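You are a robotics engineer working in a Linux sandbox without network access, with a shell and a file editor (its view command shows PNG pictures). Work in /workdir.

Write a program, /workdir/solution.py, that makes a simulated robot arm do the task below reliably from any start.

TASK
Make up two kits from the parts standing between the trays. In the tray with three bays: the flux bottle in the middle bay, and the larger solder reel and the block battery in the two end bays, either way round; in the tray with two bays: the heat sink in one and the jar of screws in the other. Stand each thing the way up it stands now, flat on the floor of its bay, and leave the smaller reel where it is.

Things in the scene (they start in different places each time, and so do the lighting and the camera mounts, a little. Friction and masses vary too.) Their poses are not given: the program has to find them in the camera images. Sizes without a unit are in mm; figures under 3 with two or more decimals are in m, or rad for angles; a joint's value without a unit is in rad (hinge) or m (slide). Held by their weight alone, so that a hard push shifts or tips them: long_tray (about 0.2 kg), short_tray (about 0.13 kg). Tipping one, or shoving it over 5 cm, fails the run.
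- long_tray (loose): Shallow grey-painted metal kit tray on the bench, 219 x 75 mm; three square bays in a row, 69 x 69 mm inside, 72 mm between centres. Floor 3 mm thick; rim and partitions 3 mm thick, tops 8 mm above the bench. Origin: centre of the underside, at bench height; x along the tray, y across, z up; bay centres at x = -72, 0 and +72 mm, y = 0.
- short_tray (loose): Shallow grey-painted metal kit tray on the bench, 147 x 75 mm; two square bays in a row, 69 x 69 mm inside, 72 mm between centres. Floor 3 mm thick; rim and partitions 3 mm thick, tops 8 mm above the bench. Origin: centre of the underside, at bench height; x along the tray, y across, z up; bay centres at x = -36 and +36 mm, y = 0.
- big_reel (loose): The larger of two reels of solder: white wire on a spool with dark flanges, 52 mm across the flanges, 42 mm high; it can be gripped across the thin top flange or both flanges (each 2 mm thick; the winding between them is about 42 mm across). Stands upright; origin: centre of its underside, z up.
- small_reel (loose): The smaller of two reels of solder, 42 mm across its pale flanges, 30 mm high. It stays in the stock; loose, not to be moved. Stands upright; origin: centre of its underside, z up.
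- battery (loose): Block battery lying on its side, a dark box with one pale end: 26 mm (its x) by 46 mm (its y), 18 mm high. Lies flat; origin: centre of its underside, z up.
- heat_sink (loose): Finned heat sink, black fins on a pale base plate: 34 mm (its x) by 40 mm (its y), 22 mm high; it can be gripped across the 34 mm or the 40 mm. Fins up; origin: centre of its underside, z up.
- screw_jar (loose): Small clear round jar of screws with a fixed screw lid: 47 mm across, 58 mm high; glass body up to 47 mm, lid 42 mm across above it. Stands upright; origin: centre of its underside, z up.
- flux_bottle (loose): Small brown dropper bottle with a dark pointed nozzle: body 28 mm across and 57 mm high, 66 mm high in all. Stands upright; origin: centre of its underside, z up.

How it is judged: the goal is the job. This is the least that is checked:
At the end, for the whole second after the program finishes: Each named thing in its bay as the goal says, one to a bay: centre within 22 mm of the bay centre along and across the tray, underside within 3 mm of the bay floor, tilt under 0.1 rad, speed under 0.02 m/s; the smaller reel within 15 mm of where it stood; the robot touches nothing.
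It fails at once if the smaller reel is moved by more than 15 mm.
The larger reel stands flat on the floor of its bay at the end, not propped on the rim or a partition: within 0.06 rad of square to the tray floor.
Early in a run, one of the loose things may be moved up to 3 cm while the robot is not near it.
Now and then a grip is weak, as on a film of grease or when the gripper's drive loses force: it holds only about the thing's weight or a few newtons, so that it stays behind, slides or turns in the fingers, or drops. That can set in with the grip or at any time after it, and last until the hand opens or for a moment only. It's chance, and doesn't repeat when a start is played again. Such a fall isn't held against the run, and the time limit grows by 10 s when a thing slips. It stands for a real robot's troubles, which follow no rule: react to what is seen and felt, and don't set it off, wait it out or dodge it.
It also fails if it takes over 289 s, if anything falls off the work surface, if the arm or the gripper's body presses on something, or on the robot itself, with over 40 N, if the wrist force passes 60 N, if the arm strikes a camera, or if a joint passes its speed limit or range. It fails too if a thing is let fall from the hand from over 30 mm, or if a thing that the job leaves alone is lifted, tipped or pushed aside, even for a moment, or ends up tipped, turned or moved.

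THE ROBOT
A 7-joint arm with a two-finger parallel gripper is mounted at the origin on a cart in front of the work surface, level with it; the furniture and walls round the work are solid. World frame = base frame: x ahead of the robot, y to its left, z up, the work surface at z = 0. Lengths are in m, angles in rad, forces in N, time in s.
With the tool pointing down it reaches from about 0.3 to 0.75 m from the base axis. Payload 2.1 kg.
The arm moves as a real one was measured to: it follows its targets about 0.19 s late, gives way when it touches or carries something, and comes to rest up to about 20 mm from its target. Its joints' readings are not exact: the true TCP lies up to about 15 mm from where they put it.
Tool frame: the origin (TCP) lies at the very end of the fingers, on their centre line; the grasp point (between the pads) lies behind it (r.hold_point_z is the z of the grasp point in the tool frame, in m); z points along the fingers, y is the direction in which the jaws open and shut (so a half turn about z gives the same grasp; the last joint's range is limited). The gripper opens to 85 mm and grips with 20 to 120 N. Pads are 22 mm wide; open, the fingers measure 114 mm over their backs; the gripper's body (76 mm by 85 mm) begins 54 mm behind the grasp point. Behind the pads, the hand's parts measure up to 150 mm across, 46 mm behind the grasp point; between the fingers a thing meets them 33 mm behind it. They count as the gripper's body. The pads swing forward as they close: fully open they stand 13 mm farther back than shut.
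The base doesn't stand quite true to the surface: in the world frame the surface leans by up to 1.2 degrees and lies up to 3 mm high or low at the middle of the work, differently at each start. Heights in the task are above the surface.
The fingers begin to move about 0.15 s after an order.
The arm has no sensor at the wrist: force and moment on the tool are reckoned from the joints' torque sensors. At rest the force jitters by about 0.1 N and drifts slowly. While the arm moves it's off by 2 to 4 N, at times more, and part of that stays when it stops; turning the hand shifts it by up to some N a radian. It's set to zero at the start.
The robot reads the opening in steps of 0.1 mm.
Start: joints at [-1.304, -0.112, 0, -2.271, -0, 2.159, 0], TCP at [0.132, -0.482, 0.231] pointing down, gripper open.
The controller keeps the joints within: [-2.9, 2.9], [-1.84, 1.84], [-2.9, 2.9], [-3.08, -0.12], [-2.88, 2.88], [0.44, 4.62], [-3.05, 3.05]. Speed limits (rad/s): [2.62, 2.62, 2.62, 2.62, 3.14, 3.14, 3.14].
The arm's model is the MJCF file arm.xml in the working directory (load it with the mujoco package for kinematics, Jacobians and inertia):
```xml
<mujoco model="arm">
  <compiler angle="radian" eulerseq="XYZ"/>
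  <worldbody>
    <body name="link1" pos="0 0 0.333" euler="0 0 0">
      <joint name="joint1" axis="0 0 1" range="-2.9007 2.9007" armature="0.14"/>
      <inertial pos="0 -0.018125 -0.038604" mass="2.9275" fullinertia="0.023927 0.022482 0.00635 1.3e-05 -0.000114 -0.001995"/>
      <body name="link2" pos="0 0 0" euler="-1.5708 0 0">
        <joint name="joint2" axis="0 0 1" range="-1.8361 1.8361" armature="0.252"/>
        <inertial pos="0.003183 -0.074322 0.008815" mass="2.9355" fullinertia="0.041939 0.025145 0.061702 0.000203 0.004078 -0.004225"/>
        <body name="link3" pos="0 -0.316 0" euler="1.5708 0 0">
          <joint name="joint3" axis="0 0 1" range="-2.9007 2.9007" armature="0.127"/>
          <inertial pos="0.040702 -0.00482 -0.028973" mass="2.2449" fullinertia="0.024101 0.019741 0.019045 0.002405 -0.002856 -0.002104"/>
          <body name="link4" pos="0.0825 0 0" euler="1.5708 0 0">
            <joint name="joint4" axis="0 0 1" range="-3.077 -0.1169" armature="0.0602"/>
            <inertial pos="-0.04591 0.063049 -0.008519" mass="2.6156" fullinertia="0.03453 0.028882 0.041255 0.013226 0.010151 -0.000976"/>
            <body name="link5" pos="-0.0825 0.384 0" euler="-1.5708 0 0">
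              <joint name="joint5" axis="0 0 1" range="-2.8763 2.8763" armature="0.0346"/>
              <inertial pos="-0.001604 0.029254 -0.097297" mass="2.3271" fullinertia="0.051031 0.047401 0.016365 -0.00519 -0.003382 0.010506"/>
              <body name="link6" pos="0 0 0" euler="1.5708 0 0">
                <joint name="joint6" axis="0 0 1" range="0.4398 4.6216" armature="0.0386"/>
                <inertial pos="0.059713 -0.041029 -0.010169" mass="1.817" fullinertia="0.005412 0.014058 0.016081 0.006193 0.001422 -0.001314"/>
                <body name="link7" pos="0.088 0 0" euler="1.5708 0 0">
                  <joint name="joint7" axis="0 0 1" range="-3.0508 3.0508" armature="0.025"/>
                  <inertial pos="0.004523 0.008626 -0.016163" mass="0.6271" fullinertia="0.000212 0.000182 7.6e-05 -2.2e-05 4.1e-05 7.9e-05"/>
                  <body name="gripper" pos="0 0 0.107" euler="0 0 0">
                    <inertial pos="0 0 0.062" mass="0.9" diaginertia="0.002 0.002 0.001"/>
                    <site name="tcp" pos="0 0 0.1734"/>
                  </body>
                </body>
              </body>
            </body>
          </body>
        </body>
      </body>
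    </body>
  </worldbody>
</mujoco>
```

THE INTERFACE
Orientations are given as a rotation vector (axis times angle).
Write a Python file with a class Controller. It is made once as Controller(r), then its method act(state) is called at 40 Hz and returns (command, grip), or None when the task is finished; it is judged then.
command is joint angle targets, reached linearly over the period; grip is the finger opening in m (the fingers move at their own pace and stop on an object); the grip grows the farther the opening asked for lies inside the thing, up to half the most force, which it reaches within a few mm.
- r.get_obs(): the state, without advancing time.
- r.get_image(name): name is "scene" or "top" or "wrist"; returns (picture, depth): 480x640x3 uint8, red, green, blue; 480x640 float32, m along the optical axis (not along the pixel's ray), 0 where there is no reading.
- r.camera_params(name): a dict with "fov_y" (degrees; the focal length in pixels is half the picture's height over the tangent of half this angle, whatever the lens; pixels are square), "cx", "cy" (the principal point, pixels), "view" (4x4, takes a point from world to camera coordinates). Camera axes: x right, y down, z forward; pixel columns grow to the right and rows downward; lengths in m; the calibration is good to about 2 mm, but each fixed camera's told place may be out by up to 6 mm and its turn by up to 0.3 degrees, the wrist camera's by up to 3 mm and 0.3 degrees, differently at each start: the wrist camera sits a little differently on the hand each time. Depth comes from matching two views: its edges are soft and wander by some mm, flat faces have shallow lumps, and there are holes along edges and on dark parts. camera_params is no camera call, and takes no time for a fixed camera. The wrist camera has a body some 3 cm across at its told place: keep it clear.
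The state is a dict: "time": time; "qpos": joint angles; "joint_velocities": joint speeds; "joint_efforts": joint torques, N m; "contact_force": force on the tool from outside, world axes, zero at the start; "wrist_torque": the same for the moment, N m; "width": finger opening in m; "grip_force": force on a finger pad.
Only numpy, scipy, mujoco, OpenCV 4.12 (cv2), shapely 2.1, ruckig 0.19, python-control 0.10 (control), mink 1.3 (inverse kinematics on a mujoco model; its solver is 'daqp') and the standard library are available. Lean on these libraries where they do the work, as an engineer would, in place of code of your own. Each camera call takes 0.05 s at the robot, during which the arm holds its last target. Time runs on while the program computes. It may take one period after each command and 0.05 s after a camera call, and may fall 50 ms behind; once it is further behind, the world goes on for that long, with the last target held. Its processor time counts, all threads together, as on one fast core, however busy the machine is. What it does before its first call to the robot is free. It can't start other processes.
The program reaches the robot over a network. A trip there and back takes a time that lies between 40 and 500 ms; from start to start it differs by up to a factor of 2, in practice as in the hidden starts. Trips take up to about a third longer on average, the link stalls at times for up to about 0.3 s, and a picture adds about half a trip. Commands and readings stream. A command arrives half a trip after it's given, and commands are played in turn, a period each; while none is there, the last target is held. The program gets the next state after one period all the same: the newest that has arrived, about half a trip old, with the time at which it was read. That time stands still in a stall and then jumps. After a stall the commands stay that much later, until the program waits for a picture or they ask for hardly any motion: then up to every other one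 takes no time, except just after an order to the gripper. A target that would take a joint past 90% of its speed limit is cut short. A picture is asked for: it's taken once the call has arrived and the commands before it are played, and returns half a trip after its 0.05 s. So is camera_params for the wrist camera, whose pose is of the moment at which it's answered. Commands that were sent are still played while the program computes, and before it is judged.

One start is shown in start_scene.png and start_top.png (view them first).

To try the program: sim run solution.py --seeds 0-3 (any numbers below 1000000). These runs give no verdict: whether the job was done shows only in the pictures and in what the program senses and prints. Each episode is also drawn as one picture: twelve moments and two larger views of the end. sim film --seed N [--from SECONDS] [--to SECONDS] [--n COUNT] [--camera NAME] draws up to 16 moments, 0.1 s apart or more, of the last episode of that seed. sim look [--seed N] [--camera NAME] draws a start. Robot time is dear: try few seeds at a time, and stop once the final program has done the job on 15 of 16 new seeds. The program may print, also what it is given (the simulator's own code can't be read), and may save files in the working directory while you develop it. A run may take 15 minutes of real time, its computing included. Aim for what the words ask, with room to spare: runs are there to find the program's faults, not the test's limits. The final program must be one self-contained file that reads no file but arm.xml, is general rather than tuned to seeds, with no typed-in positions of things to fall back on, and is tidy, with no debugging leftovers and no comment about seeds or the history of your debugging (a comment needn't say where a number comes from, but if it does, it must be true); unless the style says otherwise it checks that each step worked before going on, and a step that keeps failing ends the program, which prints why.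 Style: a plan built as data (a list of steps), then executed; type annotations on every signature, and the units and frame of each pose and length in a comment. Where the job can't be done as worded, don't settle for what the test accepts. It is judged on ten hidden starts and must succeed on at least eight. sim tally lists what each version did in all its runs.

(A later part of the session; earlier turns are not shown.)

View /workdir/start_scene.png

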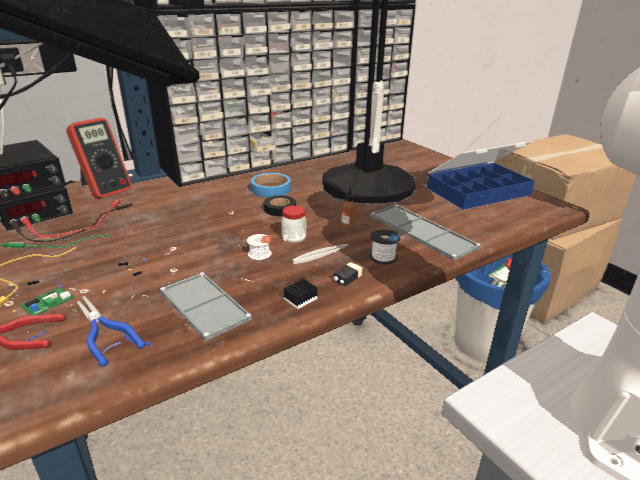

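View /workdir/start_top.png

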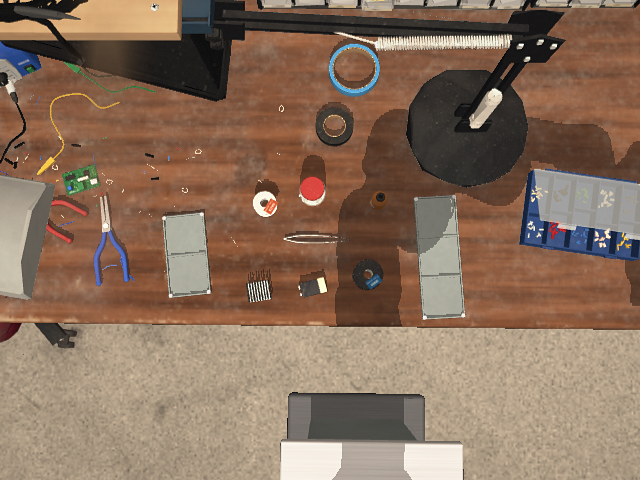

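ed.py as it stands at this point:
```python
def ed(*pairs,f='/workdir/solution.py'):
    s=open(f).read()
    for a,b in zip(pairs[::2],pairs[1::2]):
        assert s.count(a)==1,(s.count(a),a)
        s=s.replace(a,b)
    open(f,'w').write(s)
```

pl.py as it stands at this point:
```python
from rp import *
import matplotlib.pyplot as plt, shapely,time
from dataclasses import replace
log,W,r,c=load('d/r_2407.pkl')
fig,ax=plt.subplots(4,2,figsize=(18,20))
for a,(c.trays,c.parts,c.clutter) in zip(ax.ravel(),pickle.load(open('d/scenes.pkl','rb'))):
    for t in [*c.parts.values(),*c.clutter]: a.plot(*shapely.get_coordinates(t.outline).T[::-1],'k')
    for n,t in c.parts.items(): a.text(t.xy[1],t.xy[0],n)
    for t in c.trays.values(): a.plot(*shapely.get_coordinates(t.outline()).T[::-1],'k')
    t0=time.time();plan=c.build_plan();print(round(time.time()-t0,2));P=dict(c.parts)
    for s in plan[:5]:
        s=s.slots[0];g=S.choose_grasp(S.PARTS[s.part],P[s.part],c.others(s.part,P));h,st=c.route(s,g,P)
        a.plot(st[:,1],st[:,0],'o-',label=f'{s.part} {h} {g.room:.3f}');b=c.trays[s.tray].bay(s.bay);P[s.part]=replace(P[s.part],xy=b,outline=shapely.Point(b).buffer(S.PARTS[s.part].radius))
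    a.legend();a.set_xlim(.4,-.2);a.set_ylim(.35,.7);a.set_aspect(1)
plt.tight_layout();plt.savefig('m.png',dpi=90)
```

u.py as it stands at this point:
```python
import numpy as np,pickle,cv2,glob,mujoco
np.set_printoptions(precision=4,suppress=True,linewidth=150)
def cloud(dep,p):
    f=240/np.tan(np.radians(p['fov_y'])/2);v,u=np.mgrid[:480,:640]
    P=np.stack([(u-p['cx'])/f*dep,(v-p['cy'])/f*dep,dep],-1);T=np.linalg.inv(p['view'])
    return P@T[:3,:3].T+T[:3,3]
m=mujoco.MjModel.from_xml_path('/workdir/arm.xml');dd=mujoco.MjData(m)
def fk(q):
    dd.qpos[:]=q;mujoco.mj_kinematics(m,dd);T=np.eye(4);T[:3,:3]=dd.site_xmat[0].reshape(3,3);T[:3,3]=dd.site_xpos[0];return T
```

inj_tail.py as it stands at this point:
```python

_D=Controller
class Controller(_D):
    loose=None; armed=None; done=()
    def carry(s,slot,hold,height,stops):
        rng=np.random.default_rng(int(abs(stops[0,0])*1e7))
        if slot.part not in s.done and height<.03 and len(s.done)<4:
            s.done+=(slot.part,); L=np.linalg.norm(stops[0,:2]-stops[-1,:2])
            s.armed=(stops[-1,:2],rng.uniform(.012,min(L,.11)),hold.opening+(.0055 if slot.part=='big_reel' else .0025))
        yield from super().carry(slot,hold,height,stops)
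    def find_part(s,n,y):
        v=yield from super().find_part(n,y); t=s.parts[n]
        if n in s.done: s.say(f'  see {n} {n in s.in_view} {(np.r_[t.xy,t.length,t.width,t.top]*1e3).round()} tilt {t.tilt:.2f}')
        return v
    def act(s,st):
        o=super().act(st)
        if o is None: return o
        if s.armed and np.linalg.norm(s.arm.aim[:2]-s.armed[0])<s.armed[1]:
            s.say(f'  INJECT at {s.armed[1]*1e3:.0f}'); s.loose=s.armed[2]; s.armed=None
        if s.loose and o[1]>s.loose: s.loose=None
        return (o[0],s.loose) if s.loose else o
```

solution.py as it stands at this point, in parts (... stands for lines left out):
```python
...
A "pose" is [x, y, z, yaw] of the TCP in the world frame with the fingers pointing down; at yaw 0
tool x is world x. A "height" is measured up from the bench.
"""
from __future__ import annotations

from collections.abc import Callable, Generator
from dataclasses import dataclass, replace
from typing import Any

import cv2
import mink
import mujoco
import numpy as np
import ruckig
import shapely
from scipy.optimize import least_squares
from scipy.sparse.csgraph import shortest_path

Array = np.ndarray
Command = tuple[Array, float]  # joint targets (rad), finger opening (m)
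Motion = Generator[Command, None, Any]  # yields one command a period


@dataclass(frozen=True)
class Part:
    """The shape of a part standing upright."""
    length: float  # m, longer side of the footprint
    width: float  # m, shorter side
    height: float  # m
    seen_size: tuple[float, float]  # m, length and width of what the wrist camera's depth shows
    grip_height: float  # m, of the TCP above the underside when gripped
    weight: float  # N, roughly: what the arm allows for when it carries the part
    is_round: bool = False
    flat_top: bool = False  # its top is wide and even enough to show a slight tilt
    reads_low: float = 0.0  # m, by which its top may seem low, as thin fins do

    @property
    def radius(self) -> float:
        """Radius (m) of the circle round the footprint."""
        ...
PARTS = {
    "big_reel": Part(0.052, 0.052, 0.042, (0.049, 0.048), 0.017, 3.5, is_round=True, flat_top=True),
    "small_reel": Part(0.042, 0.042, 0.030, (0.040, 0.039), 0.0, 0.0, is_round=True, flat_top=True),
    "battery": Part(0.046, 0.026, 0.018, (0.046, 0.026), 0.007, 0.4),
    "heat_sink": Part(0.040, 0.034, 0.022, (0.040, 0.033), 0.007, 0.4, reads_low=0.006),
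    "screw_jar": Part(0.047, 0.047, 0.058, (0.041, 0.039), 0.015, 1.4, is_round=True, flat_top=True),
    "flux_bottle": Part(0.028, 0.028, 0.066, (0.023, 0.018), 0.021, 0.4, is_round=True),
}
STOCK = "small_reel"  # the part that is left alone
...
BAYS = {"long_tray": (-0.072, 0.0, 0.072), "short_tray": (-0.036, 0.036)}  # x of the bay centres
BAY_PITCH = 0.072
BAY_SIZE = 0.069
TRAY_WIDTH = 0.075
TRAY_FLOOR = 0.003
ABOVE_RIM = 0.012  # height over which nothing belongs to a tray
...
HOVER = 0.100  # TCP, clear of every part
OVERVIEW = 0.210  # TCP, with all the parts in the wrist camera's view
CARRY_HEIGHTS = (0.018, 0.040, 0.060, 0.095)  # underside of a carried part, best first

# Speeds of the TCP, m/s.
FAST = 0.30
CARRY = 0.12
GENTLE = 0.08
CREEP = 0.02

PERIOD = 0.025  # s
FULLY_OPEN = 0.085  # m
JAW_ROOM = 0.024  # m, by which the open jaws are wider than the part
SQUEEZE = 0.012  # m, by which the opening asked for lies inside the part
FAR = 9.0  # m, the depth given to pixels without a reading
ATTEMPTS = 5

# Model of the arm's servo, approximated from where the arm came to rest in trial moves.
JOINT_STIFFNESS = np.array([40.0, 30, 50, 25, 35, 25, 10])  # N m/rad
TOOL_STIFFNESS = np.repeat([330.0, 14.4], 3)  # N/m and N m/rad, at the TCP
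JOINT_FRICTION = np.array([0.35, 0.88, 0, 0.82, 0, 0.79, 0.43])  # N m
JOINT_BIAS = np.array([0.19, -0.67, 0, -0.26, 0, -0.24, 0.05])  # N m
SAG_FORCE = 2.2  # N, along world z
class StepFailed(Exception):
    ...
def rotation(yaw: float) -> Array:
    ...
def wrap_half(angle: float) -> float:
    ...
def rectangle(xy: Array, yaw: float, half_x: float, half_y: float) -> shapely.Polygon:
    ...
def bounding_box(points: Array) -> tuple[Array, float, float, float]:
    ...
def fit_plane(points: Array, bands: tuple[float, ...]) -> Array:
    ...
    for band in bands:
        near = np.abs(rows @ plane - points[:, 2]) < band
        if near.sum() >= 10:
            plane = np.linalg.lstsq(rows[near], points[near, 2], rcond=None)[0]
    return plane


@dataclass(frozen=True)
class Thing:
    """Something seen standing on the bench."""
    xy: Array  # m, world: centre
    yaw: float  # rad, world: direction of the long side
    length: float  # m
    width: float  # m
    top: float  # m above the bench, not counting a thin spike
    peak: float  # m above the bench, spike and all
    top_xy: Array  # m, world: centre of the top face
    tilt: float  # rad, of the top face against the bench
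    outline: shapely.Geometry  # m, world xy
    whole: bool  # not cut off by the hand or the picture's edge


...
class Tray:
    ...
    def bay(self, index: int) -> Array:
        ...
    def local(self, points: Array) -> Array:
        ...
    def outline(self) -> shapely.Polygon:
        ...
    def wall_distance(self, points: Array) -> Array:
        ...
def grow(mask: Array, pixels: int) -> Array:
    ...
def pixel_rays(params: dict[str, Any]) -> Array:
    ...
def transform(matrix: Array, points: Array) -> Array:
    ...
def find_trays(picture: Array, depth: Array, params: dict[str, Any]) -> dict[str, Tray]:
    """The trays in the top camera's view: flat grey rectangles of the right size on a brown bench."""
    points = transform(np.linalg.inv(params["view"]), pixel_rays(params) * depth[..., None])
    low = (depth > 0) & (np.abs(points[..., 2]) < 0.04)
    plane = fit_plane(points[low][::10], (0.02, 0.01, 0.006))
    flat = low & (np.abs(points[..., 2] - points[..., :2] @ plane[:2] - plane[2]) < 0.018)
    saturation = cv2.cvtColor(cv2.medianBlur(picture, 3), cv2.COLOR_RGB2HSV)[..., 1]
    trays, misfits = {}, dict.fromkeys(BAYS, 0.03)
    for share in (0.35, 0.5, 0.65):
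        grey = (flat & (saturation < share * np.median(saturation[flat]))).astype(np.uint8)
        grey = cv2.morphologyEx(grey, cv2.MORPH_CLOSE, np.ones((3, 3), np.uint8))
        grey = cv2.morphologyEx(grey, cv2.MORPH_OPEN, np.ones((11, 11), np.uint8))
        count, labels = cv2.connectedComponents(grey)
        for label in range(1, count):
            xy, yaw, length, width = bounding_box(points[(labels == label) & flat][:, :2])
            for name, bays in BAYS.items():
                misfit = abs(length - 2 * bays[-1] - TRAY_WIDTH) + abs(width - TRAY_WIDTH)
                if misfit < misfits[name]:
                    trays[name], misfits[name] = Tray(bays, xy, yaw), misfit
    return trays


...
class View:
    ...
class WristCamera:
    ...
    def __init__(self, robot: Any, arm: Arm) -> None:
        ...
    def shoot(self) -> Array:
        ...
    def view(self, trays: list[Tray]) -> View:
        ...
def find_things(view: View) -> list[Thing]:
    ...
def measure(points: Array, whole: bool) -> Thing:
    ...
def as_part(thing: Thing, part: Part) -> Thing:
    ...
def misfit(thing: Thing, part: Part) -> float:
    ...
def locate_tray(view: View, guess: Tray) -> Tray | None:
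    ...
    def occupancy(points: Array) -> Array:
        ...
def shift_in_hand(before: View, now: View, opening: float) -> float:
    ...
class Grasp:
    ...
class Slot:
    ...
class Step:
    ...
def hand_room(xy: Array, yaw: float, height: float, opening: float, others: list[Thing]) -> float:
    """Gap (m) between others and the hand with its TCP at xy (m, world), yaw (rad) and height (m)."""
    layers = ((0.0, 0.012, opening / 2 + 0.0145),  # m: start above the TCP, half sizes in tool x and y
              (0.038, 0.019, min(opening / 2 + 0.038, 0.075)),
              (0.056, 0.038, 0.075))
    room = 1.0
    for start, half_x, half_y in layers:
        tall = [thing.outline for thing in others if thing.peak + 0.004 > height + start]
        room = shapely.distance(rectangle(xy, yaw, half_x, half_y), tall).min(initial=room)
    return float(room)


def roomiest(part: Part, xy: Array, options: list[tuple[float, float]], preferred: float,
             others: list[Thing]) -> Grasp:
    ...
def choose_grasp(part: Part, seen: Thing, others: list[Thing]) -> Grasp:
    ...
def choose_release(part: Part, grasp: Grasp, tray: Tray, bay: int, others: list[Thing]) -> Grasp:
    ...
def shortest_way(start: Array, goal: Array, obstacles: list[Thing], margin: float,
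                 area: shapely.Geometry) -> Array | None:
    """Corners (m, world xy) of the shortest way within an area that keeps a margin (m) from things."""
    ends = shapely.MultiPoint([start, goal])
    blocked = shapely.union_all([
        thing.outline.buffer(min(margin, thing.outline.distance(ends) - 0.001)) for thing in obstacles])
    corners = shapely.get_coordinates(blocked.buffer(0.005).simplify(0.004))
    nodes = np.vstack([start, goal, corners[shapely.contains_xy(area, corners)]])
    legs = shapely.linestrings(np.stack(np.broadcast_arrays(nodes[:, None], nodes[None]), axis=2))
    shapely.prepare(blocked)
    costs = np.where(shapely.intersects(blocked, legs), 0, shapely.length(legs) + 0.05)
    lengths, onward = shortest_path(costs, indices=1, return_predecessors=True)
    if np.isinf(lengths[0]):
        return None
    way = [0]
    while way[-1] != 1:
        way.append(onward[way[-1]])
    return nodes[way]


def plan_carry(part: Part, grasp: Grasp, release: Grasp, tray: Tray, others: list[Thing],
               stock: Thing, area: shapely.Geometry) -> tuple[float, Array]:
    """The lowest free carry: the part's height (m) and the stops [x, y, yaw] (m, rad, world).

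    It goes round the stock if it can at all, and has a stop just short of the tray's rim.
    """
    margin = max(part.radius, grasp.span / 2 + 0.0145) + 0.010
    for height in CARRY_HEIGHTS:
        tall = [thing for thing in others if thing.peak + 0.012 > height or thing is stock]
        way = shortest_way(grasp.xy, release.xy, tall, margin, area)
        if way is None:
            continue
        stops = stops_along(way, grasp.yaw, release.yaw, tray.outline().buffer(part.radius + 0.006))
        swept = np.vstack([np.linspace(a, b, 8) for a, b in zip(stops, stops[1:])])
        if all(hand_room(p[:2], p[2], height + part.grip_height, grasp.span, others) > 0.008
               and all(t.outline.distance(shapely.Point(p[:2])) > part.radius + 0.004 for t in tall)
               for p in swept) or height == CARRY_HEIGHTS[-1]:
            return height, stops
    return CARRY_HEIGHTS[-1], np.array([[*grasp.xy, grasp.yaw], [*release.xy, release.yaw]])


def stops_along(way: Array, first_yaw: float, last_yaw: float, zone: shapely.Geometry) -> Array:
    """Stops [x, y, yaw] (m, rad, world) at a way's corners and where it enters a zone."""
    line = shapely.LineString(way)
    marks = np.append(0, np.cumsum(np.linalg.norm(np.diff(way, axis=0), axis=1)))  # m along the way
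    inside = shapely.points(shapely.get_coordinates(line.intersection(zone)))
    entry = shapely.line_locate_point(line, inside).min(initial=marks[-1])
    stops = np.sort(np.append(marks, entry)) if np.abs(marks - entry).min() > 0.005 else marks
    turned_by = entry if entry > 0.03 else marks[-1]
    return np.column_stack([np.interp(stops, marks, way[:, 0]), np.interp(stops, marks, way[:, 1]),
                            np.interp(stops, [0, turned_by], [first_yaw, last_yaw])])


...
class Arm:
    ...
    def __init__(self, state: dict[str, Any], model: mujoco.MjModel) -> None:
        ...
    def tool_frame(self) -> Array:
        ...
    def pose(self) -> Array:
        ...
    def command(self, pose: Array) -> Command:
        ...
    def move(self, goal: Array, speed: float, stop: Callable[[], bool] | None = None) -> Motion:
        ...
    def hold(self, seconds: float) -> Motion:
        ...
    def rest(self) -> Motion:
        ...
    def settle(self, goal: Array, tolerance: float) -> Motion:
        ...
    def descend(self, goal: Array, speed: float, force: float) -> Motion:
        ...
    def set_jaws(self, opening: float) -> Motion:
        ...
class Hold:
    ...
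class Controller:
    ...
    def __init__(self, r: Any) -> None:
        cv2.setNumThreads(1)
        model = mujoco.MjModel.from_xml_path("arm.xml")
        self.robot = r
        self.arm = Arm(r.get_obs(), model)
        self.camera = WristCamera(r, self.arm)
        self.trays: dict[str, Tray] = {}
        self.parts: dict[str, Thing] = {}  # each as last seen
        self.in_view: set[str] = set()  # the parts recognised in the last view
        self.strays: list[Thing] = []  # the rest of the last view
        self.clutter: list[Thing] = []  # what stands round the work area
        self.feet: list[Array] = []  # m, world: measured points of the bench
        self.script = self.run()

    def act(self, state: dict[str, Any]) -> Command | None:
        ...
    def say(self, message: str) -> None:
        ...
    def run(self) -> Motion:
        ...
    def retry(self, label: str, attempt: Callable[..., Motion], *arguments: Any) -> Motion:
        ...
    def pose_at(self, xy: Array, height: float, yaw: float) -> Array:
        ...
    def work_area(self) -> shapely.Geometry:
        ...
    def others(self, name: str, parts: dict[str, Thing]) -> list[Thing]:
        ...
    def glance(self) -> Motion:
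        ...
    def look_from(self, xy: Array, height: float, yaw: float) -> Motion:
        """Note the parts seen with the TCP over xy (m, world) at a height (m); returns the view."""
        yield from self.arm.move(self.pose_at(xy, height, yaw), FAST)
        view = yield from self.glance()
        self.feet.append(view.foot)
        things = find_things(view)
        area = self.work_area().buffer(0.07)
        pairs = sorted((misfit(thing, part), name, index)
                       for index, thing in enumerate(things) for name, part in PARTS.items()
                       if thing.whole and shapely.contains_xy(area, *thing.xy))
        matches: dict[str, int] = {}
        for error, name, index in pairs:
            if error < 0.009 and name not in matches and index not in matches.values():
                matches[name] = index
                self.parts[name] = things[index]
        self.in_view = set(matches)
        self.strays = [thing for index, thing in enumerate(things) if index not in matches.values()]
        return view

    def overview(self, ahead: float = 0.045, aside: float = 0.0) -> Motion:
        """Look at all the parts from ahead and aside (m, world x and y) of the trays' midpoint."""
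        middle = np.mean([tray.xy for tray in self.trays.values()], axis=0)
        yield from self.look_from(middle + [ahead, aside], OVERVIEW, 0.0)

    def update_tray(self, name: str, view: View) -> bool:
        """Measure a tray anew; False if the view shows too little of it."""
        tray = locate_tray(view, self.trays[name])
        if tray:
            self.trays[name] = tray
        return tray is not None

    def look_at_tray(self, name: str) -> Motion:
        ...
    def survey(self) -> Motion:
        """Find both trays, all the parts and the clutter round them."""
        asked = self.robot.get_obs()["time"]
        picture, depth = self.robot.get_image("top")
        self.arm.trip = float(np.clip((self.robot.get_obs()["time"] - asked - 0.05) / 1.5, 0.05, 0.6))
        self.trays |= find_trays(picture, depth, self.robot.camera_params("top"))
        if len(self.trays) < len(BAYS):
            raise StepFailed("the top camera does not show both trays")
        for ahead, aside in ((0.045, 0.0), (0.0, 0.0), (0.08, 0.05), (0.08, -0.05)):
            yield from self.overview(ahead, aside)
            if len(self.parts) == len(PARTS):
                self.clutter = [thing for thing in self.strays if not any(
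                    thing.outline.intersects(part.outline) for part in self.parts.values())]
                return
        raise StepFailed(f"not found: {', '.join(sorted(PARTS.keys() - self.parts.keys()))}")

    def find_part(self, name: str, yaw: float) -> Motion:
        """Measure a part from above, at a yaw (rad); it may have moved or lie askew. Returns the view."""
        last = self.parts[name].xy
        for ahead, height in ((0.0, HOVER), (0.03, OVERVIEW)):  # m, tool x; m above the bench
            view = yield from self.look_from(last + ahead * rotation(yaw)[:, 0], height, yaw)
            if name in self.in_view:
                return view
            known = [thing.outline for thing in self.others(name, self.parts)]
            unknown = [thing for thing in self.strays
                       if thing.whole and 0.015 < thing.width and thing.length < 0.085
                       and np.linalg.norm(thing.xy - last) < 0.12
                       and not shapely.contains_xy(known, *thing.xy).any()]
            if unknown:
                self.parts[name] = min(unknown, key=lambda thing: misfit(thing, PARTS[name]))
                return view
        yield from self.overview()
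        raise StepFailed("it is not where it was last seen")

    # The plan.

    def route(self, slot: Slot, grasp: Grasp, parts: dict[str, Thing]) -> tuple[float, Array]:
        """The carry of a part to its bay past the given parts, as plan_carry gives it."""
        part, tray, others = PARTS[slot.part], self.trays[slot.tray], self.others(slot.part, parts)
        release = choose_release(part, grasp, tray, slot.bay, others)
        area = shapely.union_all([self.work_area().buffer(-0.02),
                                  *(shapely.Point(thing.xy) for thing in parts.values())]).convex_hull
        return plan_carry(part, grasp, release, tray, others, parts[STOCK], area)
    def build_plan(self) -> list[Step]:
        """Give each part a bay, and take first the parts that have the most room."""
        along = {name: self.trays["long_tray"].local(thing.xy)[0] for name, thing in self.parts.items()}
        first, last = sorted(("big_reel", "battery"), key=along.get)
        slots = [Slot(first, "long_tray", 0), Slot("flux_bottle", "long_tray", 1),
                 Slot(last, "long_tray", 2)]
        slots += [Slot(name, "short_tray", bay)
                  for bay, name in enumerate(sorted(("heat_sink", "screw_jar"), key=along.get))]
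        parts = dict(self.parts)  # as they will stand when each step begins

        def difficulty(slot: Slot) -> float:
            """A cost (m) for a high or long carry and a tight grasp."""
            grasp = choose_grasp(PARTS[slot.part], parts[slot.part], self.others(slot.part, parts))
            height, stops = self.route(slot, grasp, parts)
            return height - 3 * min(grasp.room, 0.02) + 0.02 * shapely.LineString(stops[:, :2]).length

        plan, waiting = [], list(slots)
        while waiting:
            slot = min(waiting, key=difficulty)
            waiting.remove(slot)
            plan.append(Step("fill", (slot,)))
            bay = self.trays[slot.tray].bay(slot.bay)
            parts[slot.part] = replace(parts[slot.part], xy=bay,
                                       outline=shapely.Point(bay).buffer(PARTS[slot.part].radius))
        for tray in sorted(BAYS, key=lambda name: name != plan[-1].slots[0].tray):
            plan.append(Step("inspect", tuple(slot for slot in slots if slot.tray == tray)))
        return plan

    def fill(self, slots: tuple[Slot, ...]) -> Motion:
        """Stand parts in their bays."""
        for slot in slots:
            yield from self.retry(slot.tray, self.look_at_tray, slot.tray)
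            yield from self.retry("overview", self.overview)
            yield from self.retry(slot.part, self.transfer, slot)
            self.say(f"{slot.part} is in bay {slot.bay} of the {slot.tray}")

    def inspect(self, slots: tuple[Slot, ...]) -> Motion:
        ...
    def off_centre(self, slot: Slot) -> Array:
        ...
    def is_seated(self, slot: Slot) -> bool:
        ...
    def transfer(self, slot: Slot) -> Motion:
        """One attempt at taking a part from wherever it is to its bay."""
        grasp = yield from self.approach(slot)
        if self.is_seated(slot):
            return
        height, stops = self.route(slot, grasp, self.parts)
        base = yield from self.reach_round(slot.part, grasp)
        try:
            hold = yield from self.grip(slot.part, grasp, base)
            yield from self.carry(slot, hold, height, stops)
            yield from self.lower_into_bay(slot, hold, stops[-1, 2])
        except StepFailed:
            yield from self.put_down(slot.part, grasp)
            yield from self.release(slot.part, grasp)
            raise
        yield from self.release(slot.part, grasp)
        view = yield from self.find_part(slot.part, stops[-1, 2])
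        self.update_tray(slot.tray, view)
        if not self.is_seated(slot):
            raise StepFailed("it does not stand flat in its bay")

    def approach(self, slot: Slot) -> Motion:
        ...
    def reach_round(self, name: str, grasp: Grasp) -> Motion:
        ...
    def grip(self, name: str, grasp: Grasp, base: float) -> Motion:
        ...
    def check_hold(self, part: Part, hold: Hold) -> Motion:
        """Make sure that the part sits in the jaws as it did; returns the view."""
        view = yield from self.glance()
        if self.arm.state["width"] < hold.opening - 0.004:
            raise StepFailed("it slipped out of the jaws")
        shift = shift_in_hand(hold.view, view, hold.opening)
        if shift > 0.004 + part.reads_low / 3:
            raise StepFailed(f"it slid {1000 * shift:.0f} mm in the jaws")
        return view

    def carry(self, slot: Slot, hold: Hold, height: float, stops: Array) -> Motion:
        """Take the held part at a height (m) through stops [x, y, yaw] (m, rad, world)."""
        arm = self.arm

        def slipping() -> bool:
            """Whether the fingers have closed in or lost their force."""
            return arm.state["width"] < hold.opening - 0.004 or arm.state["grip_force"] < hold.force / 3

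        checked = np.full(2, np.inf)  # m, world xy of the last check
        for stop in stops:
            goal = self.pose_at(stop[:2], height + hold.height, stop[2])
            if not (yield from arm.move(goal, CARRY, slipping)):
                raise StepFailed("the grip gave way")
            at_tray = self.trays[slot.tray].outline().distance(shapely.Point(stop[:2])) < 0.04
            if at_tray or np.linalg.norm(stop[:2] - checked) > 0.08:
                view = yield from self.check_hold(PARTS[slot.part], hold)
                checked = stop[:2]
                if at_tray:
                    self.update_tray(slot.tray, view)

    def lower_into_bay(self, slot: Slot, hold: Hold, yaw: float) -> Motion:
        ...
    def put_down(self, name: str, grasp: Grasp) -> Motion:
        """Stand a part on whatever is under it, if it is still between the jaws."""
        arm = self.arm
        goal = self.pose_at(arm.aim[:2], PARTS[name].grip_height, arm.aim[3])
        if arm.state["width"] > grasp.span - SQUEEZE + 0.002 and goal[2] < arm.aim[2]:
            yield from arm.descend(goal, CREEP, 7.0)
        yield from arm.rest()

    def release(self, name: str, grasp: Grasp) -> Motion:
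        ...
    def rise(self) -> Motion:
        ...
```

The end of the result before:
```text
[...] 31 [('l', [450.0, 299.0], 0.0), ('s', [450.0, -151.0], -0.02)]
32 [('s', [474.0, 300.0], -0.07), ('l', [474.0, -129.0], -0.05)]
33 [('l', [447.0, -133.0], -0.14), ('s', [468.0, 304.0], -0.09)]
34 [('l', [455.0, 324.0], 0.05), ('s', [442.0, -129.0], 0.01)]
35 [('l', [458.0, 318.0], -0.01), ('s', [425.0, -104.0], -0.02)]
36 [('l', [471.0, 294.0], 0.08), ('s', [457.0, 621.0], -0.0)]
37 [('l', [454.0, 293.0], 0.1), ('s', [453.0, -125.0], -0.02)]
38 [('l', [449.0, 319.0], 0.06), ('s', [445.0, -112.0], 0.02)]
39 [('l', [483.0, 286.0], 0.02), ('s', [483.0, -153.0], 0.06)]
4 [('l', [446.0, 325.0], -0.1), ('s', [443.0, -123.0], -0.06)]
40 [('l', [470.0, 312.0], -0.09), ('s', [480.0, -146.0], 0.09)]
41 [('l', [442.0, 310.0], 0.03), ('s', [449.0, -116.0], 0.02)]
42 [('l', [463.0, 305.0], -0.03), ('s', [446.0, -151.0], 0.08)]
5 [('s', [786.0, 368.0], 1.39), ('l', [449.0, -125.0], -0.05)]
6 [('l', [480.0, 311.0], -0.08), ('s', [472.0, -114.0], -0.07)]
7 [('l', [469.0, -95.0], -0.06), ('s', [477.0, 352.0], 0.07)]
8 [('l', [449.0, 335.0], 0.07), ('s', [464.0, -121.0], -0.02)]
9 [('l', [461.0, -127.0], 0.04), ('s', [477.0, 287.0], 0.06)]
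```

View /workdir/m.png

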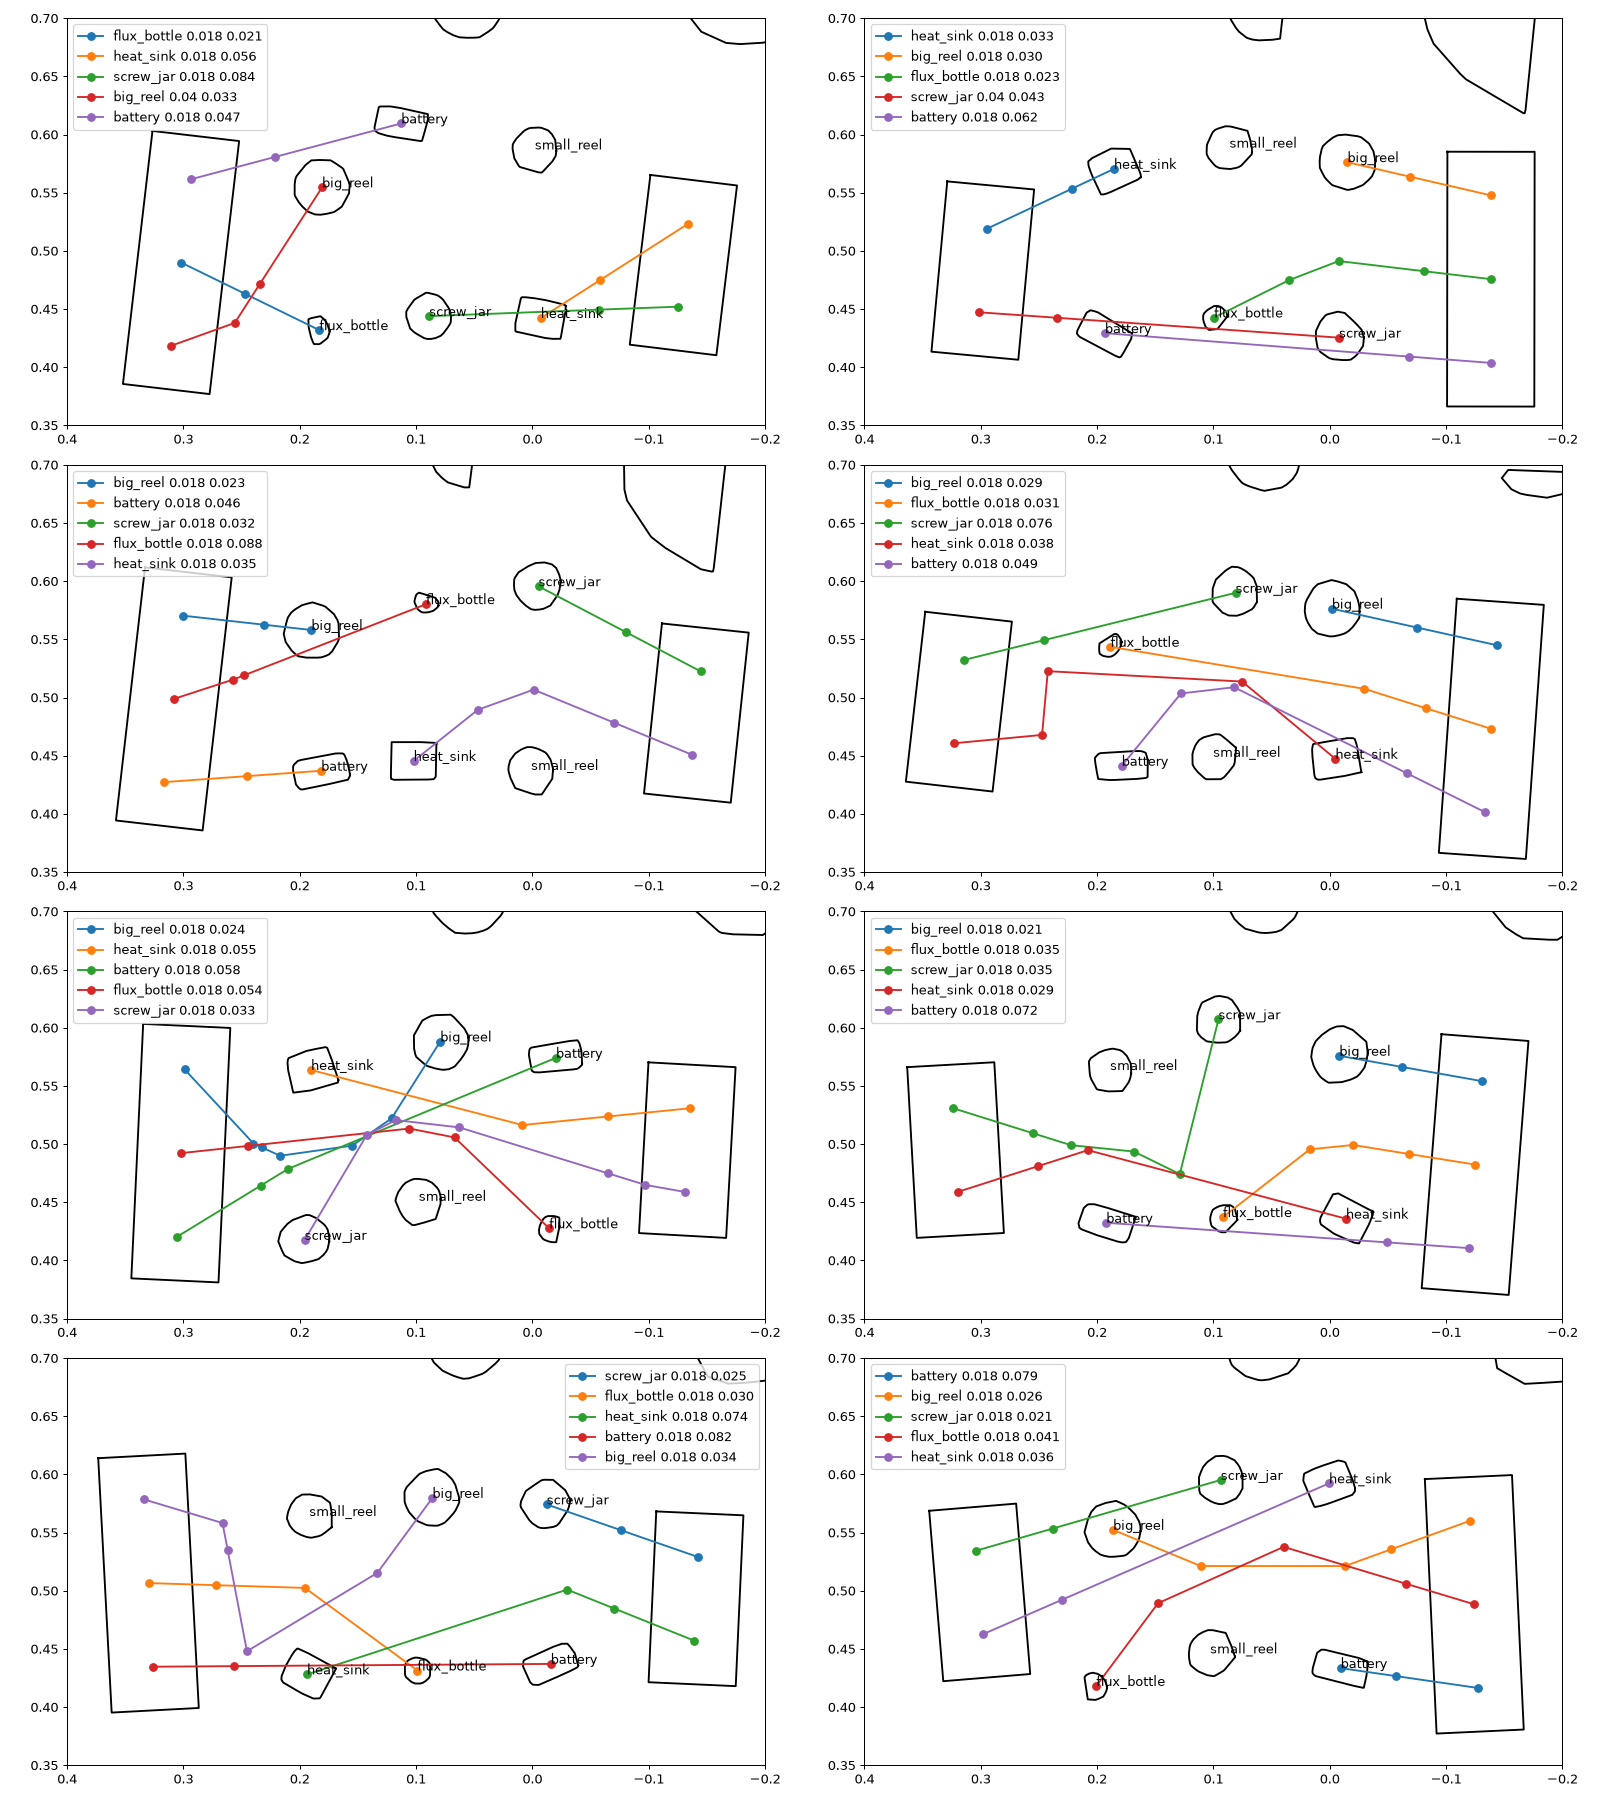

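```bash
cd /workdir; python - <<'E'
from ed import ed
s=open('solution.py').read()
cut=lambda a,b:s[s.index(a):s.index(b)]
ed('self.parts[name] = things[index]','self.parts[name] = as_part(things[index], PARTS[name])',
'from typing import Any','from functools import cache\nfrom itertools import permutations, product\nfrom typing import Any',
cut('            for name, bays in BAYS.items():\n','    return trays\n'),
'''            if not REACH[0] < np.linalg.norm(xy) < REACH[1]:
                continue
            for name, bays in BAYS.items():
                error = abs(length - 2 * bays[-1] - TRAY_WIDTH) + abs(width - TRAY_WIDTH)
                if error < errors[name]:
                    trays[name], errors[name] = Tray(bays, xy, yaw), error
''','trays, misfits = {}','trays, errors = {}',
'PERIOD = 0.025  # s\n','PERIOD = 0.025  # s\nREACH = (0.3, 0.75)  # m from the base axis\n',
'''@dataclass(frozen=True)
class Slot:''','''@dataclass(frozen=True)
class Route:
    """A way to carry a part."""
    height: float  # m, of its underside above the bench
    stops: Array  # rows of [x, y, yaw]: m, rad, world
    berth: float  # m, asked for between the fingers and other things


@dataclass(frozen=True)
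class Slot:''',
cut('    blocked = shapely.union_all([\n','    nodes = np.vstack([start'),
'''    blocked = shapely.union_all([
        thing.outline.buffer(min(margin, thing.outline.distance(ends) - 0.001)).simplify(0.003)
        for thing in obstacles if thing.outline.distance(area) < margin])
    corners = shapely.get_coordinates(blocked.buffer(0.002, join_style="mitre"))
''',
'shapely.length(legs) + 0.05','shapely.length(legs) + 0.02',
cut('               stock: Thing, area','def stops_along'),
'''               stock: Thing, area: shapely.Geometry) -> Route:
    """The lowest and roomiest free route within an area (m, world xy).

    It goes round the stock if it can at all, and has a stop just short of the tray's rim.
    """
    radius = max(part.radius, grasp.span / 2 + FINGER_THICKNESS)
    for height, berth in product(CARRY_HEIGHTS, (0.035, 0.022, 0.012)):
        tall = [thing for thing in others if thing.peak + 0.012 > height or thing is stock]
        way = shortest_way(grasp.xy, release.xy, tall, radius + berth, area)
        if way is None or any(shapely.LineString(way).distance(thing.outline) < part.radius + 0.004
                              for thing in tall):
            continue
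        stops = stops_along(way, grasp.yaw, release.yaw, tray.outline().buffer(part.radius + 0.006))
        swept = np.vstack([np.linspace(a, b, 8) for a, b in zip(stops, stops[1:])])
        if all(hand_room(p[:2], p[2], height + part.grip_height, grasp.span, others) > 0.008
               for p in swept):
            return Route(height, stops, berth)
    return Route(CARRY_HEIGHTS[-1], np.array([[*grasp.xy, grasp.yaw], [*release.xy, release.yaw]]), 0.0)


''',
'opening / 2 + 0.0145),  # m: start above the TCP, half sizes in tool x and y','opening / 2 + FINGER_THICKNESS),',
'    layers = ((0.0','    # Fingers, knuckles, body; m: where each starts above the TCP, its half sizes in tool x and y.\n    layers = ((0.0',
'FULLY_OPEN = 0.085  # m\n','FULLY_OPEN = 0.085  # m\nFINGER_THICKNESS = 0.0145  # m\n',
cut('    def overview(','    def update_tray'),
'''    def look_over(self, names: set[str]) -> Motion:
        """Look down from high up, from one place after another, until all these parts were seen."""
        middle = np.mean([tray.xy for tray in self.trays.values()], axis=0)
        for offset in ((0.045, 0.0), (-0.01, 0.0), (0.08, 0.05), (0.08, -0.05)):  # m, world xy
            yield from self.look_from(middle + offset, OVERVIEW, 0.0)
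            names = names - self.in_view
            if not names:
                return
        raise StepFailed(f"not found standing: {', '.join(sorted(names))}")

''',
cut('        for ahead, aside in','    def find_part'),
'''        yield from self.look_over(set(PARTS))
        self.clutter = [thing for thing in self.strays if not any(
            thing.outline.intersects(part.outline) for part in self.parts.values())]

''',
'''        yield from self.overview()
        raise''','''        yield from self.look_over({name})
        raise''',
'''-> tuple[float, Array]:
        """The carry of a part to its bay past the given parts, as plan_carry gives it."""''','''-> Route:
        """The route of a part to its bay past the given parts."""''',
cut('        """Give each part a bay','        for tray in sorted(BAYS, key=lambda name'),
'''        """Choose the bays and the order that give the roomiest grasps and the lowest routes."""

        @cache
        def difficulty(slot: Slot, filled: frozenset[Slot]) -> float:
            """The cost (m) of filling a slot after some others; long routes cost more in a crowd."""
            parts = dict(self.parts)
            for other in filled:
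                bay = self.trays[other.tray].bay(other.bay)
                outline = shapely.Point(bay).buffer(PARTS[other.part].length / 2)
                parts[other.part] = replace(parts[other.part], xy=bay, outline=outline)
            grasp = choose_grasp(PARTS[slot.part], parts[slot.part], self.others(slot.part, parts))
            route = self.route(slot, grasp, parts)
            length = shapely.LineString(route.stops[:, :2]).length
            return (3 * route.height - route.berth - 4 * min(grasp.room, 0.02)
                    + 0.2 * length / (1 + len(filled)))

        layouts = [(Slot("big_reel", "long_tray", end), Slot("flux_bottle", "long_tray", 1),
                    Slot("battery", "long_tray", 2 - end), Slot("heat_sink", "short_tray", side),
                    Slot("screw_jar", "short_tray", 1 - side)) for end, side in product((0, 2), (0, 1))]
        slots = min((order for layout in layouts for order in permutations(layout)),
                    key=lambda order: sum(difficulty(slot, frozenset(order[:index]))
                                          for index, slot in enumerate(order)))
        plan = [Step("fill", (slot,)) for slot in slots]
''',
'self.retry("overview", self.overview)','self.retry("overview", self.look_over, PARTS.keys() - self.placed)',
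'''            self.say(f"{slot.part} is in''','''            self.placed.add(slot.part)
            self.say(f"{slot.part} is in''',
'''        self.in_view: set''','''        self.placed: set[str] = set()  # the parts that are in their bays
        self.in_view: set''',
'''        height, stops = self.route(slot, grasp, self.parts)''','''        route = self.route(slot, grasp, self.parts)
        yaw = route.stops[-1, 2]''',
'self.carry(slot, hold, height, stops)','self.carry(slot, hold, route)','hold, stops[-1, 2])','hold, yaw)','slot.part, stops[-1, 2])','slot.part, yaw)',
'''height: float, stops: Array) -> Motion:
        """Take the held part at a height (m) through stops [x, y, yaw] (m, rad, world)."""''','''route: Route) -> Motion:
        """Take the held part along its route, checking the hold and measuring the tray close up."""''',
'for stop in stops:\n            goal = self.pose_at(stop[:2], height +','for stop in route.stops:\n            goal = self.pose_at(stop[:2], route.height +',
'''        if arm.state["width"] > grasp.span - SQUEEZE + 0.002 and goal''','''        held = arm.state["grip_force"] > 1.0 or arm.state["width"] > grasp.span - SQUEEZE + 0.001
        if held and goal''',
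'raise StepFailed(f"it slid {1000 * shift:.0f} mm in the jaws")','raise StepFailed("it has moved in the jaws")',
'''                self.parts[name] = min(unknown, key=lambda thing: misfit(thing, PARTS[name]))
''','''                self.parts[name] = min(unknown, key=lambda thing: misfit(thing, PARTS[name]))
''')
ed('hold,height,stops):\n','hold,route):\n        height,stops=route.height,route.stops\n','super().carry(slot,hold,height,stops)','super().carry(slot,hold,route)',f='inj_tail.py')
E
python pl.py
python - <<'E'
from u import *
import solution as S
TP=pickle.load(open(sorted(glob.glob('d/p0*'))[0],'rb'))['top'][2]
T=np.linalg.inv(TP['view']);dep=(-T[2,3]/(S.pixel_rays(TP)@T[2,:3])).astype('f4')
for f in [5,16,36]:
    t=S.find_trays(cv2.imread(f'pics/look_{f}.png')[...,::-1].copy(),dep,TP);print(f,[(k[0],(v.xy*1e3).round().tolist()) for k,v in t.items()])
E
```

View /workdir/m.png

```text
2.01
5 [('l', [449.0, -125.0]), ('s', [464.0, 321.0])]
16 [('l', [483.0, 334.0]), ('s', [462.0, -94.0])]
36 [('l', [471.0, 294.0]), ('s', [472.0, -134.0])]
Traceback (most recent call last):
  File "/workdir/pl.py", line 12, in <module>
    s=s.slots[0];g=S.choose_grasp(S.PARTS[s.part],P[s.part],c.others(s.part,P));h,st=c.route(s,g,P)
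                                                                                ^^^^
TypeError: cannot unpack non-iterable Route object
```

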